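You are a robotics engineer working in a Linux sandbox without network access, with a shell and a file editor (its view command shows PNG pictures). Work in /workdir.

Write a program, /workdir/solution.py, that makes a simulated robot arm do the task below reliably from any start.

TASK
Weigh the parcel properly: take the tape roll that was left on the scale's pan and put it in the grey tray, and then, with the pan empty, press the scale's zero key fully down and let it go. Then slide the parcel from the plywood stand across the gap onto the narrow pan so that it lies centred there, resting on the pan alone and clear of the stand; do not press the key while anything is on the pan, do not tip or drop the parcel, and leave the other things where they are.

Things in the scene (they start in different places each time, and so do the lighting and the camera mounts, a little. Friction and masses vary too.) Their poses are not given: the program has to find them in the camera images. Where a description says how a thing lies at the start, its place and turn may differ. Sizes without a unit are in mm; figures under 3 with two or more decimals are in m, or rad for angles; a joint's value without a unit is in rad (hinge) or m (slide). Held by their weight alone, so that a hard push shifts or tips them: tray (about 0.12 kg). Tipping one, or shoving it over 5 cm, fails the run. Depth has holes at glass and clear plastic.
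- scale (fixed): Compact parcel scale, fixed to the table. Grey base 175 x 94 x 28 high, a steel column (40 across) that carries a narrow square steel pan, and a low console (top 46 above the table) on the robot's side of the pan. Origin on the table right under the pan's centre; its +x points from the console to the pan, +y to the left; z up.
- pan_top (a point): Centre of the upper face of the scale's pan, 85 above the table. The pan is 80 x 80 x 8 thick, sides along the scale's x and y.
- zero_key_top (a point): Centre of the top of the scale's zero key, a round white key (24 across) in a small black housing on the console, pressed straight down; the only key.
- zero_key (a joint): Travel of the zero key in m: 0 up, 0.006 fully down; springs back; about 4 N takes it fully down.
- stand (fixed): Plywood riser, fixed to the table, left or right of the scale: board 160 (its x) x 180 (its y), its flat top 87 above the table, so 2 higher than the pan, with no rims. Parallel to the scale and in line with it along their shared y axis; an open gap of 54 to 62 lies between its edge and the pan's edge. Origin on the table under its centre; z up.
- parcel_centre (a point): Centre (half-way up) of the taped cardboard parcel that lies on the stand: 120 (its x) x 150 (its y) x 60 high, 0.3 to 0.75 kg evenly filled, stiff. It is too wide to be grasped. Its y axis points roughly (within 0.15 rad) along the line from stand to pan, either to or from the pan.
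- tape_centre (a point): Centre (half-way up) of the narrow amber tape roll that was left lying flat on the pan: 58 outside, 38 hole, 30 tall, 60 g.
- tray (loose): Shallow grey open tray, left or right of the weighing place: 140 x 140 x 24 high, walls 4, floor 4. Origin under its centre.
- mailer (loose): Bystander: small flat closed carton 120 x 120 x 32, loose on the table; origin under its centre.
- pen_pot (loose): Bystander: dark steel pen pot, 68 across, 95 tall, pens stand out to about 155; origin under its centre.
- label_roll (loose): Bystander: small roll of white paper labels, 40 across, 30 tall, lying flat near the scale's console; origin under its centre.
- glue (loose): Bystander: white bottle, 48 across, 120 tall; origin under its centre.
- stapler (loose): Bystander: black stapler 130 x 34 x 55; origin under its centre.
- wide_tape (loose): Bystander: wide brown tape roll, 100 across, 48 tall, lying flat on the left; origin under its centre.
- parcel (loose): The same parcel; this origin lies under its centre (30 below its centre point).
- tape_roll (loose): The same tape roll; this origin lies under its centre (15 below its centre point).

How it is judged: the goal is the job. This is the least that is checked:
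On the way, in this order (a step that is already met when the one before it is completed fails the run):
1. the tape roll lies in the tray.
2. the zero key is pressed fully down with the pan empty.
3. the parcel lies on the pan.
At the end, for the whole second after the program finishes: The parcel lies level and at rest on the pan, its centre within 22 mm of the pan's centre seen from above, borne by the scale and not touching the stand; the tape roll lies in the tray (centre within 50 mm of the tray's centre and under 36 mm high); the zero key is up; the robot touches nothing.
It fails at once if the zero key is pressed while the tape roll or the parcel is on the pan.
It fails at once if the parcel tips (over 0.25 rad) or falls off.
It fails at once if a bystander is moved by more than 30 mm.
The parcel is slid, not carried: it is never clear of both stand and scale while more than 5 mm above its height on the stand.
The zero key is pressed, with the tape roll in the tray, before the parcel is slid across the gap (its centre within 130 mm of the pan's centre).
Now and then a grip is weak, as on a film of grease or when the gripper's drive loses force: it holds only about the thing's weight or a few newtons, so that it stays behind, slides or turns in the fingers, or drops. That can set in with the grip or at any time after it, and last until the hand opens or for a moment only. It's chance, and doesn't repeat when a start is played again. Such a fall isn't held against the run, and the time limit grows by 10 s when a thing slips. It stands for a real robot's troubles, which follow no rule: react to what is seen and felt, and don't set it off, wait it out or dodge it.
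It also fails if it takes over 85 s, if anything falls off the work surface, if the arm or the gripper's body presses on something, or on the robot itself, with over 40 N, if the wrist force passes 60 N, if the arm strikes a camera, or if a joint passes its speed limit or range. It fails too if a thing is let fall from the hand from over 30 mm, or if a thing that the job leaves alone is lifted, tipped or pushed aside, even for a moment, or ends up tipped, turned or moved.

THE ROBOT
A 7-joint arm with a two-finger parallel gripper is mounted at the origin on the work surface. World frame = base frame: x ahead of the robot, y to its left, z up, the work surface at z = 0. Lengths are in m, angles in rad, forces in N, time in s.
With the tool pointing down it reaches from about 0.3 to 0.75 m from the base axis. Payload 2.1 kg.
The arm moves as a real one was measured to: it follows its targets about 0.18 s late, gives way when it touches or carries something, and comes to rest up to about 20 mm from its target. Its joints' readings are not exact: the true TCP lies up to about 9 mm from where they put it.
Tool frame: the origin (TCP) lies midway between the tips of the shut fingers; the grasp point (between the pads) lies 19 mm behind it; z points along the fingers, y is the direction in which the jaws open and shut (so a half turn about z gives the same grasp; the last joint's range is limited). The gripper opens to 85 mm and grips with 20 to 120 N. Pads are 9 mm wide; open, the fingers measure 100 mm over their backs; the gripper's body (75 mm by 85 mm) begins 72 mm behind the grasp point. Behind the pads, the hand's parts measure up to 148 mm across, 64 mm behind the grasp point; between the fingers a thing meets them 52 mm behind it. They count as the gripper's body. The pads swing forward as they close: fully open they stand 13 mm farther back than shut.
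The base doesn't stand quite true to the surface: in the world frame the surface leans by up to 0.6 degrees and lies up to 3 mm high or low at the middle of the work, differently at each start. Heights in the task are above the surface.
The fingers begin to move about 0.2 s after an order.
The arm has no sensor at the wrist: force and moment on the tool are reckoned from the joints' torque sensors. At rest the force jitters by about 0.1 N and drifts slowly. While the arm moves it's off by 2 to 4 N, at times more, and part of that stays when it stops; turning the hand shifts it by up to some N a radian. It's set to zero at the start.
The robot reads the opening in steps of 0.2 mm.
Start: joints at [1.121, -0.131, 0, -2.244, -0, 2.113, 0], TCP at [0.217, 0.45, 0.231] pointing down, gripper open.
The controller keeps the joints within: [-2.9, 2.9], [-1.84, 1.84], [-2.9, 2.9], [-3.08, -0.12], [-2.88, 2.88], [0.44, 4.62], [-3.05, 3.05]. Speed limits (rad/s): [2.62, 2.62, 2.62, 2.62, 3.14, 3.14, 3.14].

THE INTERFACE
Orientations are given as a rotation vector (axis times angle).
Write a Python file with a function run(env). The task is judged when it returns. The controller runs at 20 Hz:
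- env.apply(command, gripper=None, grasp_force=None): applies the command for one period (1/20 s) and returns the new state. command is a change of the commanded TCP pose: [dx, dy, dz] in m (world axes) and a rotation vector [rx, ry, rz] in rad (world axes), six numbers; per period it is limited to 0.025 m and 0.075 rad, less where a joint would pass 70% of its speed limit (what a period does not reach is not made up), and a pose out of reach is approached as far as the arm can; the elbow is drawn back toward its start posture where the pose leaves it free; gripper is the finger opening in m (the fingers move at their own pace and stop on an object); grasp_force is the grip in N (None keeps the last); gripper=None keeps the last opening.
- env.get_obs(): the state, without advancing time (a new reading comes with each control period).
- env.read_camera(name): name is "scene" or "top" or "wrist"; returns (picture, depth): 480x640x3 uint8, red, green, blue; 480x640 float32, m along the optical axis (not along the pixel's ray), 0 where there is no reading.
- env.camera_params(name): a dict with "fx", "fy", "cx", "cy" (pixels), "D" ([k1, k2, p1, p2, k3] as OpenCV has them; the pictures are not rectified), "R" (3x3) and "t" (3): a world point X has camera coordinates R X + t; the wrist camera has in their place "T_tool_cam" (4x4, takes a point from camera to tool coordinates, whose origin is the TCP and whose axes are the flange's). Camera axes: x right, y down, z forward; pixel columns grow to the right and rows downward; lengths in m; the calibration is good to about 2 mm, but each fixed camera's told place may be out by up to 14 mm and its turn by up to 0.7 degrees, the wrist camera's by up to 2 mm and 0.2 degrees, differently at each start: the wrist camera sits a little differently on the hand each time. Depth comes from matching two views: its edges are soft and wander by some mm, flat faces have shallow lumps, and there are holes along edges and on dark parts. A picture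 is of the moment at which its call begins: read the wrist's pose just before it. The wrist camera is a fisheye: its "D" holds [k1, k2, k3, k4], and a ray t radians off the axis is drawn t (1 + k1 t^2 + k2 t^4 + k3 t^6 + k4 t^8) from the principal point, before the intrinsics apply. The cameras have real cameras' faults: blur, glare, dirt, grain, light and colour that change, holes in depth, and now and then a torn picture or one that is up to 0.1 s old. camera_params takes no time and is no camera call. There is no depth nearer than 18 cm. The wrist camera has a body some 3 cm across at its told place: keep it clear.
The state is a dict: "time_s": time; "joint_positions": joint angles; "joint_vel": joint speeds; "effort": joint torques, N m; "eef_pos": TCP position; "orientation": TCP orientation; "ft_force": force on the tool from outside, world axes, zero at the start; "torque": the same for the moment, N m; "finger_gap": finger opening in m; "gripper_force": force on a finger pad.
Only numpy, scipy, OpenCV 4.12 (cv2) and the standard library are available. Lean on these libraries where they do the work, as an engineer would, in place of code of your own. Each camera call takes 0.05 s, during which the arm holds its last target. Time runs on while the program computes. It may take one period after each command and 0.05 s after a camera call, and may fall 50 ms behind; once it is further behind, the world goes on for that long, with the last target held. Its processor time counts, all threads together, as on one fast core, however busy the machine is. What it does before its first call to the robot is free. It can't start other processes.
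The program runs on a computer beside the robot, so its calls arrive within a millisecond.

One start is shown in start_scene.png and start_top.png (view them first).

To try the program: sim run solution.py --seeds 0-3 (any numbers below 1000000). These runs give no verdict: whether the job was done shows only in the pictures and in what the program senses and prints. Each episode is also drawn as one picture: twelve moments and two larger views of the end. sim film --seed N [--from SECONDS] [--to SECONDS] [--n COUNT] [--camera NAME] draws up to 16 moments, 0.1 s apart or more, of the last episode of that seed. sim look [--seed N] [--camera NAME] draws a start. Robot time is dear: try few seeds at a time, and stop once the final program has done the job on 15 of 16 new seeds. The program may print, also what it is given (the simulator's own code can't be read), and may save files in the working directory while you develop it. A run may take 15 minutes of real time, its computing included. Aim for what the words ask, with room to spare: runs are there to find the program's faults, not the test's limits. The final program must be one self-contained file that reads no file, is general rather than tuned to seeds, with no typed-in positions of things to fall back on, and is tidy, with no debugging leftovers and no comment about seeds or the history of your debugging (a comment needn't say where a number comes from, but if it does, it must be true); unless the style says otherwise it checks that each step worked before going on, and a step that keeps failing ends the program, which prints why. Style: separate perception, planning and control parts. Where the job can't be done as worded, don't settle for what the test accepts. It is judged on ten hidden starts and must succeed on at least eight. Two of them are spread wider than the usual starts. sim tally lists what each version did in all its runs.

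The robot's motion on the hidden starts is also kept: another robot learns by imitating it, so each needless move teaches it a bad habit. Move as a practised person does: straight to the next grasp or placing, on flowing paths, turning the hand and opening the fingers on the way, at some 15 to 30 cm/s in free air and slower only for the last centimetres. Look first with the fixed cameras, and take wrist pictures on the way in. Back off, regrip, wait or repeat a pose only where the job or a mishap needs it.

View /workdir/start_scene.png

View /workdir/start_top.png

```bash
cd /workdir; ls -la; sim --help; nproc; python3 -c "import matplotlib; print('mpl')"; python3 --version
```

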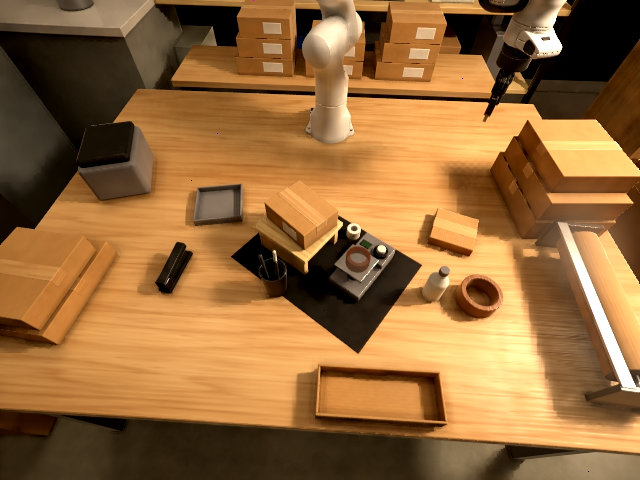

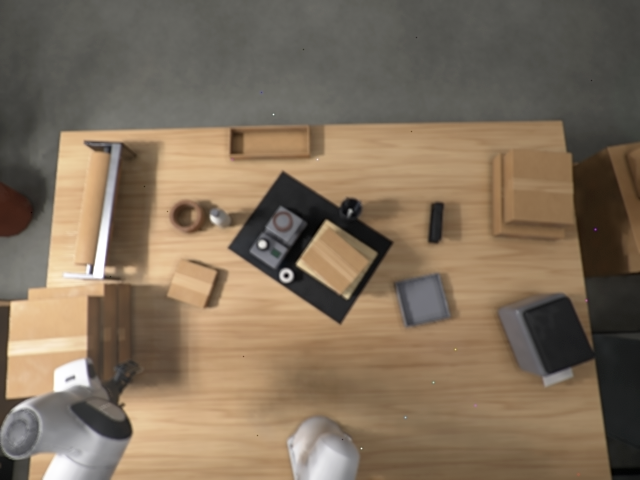

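```text
total 636
drwxr-xr-x  3 agent agent   4096 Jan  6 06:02 .
drwxr-xr-x 23 root  root    4096 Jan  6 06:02 ..
drwxr-xr-x  2 agent agent   4096 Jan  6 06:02 pics
-rw-r--r--  1 agent agent 346618 Jan  1  1970 start_scene.png
-rw-r--r--  1 agent agent 289947 Jan  1  1970 start_top.png
usage: sim [-h] {run,look,film,tally} ...

positional arguments:
  {run,look,film,tally}

options:
  -h, --help            show this help message and exit
4
Python 3.13.15
Traceback (most recent call last):
  File "<string>", line 1, in <module>
    import matplotlib; print('mpl')
    ^^^^^^^^^^^^^^^^^
ModuleNotFoundError: No module named 'matplotlib'
```

```bash
cd /workdir; sim run --help; sim look --help; sim film --help; ls pics; mkdir -p data
cat > cap.py <<'E'
import numpy as np, pickle, time, os
def run(env):
    d={'obs':env.get_obs()}
    for n in ['scene','top','wrist']:
        d[n]=[env.read_camera(n) for _ in range(3)]
        d[n+'_p']=env.camera_params(n)
    k=len(os.listdir('data'))
    pickle.dump(d,open('data/s%d_%d.pkl'%(k,os.getpid()),'wb'))
    print(k,os.getpid(),d['obs'],[d[n+'_p'] for n in ['scene','top','wrist']])
E
time sim run cap.py --seeds 0-1
```

```text
usage: sim run [-h] [--seeds SEEDS] [--film] program

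positional arguments:
  program

options:
  -h, --help     show this help message and exit
  --seeds SEEDS
  --film
usage: sim look [-h] [--seed SEED] [--camera CAMERA]

options:
  -h, --help       show this help message and exit
  --seed SEED
  --camera CAMERA
usage: sim film [-h] [--seed SEED] [--from START] [--to STOP] [--n N]
                [--camera CAMERA]

options:
  -h, --help       show this help message and exit
  --seed SEED
  --from START
  --to STOP
  --n N
  --camera CAMERA
seed 0: ran (1.75 s)
  peaks (forces smoothed over 0.04 s; joint_speed as a share of its limit): {'wrist_N': 0.06, 'joint_speed': 0.0}
  printed:
    0 868 {'time_s': 0.0, 'joint_positions': array([ 1.12098337e+00, -1.28463019e-01,  3.15792791e-05, -2.24438438e+00,
           -1.00885801e-07,  2.11254109e+00,  3.13492252e-05]), 'joint_vel': array([-0.00277134, -0.00093316, -0.00212243, -0.00015915,  0.0010779 ,
            0.00432959,  0.00030608]), 'effort': array([ -0.12799347, -27.05787552,  -0.18078718,  23.43089989,
             0.67637204,   2.48151694,   0.06970947]), 'eef_pos': array([0.21714593, 0.44977597, 0.22967252]), 'orientation': array([ 2.65938181,  1.66912032, -0.00449118]), 'ft_force': array([0., 0., 0.]), 'torque': array([-0.00248049, -0.00160448, -0.00373106]), 'gripper_force': 0.0, 'finger_gap': 0.085413} [{'fx': 329.51111111111106, 'fy': 329.51111111111106, 'cx': 319.5, 'cy': 239.5, 'D': array([-0.0091,  0.0116,  0.    ,  0.    ,  0.    ]), 'R': array([[-0.09705276,  0.99513703,  0.01682435],
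           [ 0.80732104,  0.08859931, -0.58342343],
           [-0.58207688, -0.0430402 , -0.81199387]]), 't': array([ 0.06690277, -0.40067484,  1.27205272])}, {'fx': 391.58, 'fy': 391.13, 'cx': 319.92, 'cy': 238.51, 'D': array([-0.05389,  0.05909, -0.00084,  0.00067, -0.01916]), 'R': array([[-0.01299843, -0.99990601, -0.00436112],
           [-0.98724804,  0.01352568, -0.15861387],
           [ 0.15865795,  0.00224377, -0.98733106]]), 't': array([-0.02079652,  0.59630128,  1.14667467])}, {'fx': 248.172, 'fy': 248.19600000000003, 'cx': 319.1, 'cy': 248.336, 'D': array([-2.252e-02,  2.300e-03, -1.790e-03, -1.000e-05]), 'T_tool_cam': array([[-2.05673620e-04,  9.55547257e-01,  2.94837917e-01,
            -8.29547824e-02],
           [-9.99999920e-01, -2.97894453e-04,  2.67871327e-04,
             4.75504003e-03],
           [ 3.43794292e-04, -2.94837839e-01,  9.55547242e-01,
            -1.72011366e-01],
           [ 0.00000000e+00,  0.00000000e+00,  0.00000000e+00,
             1.00000000e+00]])}]
seed 1: ran (1.75 s)
  peaks (forces smoothed over 0.04 s; joint_speed as a share of its limit): {'wrist_N': 0.05, 'joint_speed': 0.0}
  printed:
    1 869 {'time_s': 0.0, 'joint_positions': array([ 1.12100354e+00, -1.28439659e-01,  3.83121179e-06, -2.24439702e+00,
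            5.56839675e-06,  2.11259485e+00, -8.31416495e-06]), 'joint_vel': array([-0.00224897, -0.00065327,  0.0026389 ,  0.00216143,  0.00160381,
            0.00208477,  0.00074173]), 'effort': array([ -0.24923295, -26.75333521,  -0.2972041 ,  23.57616571,
             0.73289299,   2.52451538,   0.06838612]), 'eef_pos': array([0.21715142, 0.44978248, 0.22965974]), 'orientation': array([ 2.65937139,  1.66916826, -0.00447467]), 'ft_force': array([0., 0., 0.]), 'torque': array([ 0.00368184, -0.00842389,  0.00249229]), 'gripper_force': 0.0, 'finger_gap': 0.085413} [{'fx': 329.51111111111106, 'fy': 329.51111111111106, 'cx': 319.5, 'cy': 239.5, 'D': array([-0.0091,  0.0116,  0.    ,  0.    ,  0.    ]), 'R': array([[-0.0397617 ,  0.99916153,  0.00975895],
           [ 0.79548562,  0.03756364, -0.60480708],
           [-0.60466655, -0.01628505, -0.79631223]]), 't': array([ 0.02634494, -0.41113827,  1.24794151])}, {'fx': 391.58, 'fy': 391.13, 'cx': 319.92, 'cy': 238.51, 'D': array([-0.05389,  0.05909, -0.00084,  0.00067, -0.01916]), 'R': array([[-0.01970826, -0.99976819, -0.00866892],
           [-0.98693427,  0.02084062, -0.15976989],
           [ 0.15991351,  0.00540687, -0.98711622]]), 't': array([0.00808929, 0.58242416, 1.16201612])}, {'fx': 248.172, 'fy': 248.19600000000003, 'cx': 319.1, 'cy': 248.336, 'D': array([-2.252e-02,  2.300e-03, -1.790e-03, -1.000e-05]), 'T_tool_cam': array([[-2.05673620e-04,  9.55547257e-01,  2.94837917e-01,
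            -8.29546188e-02],
           [-9.99999920e-01, -2.97894453e-04,  2.67871327e-04,
             4.75396230e-03],
           [ 3.43794292e-04, -2.94837839e-01,  9.55547242e-01,
            -1.72010264e-01],
           [ 0.00000000e+00,  0.00000000e+00,  0.00000000e+00,
             1.00000000e+00]])}]
2 run

real	0m20.544s
user	0m0.037s
sys	0m0.020s
```

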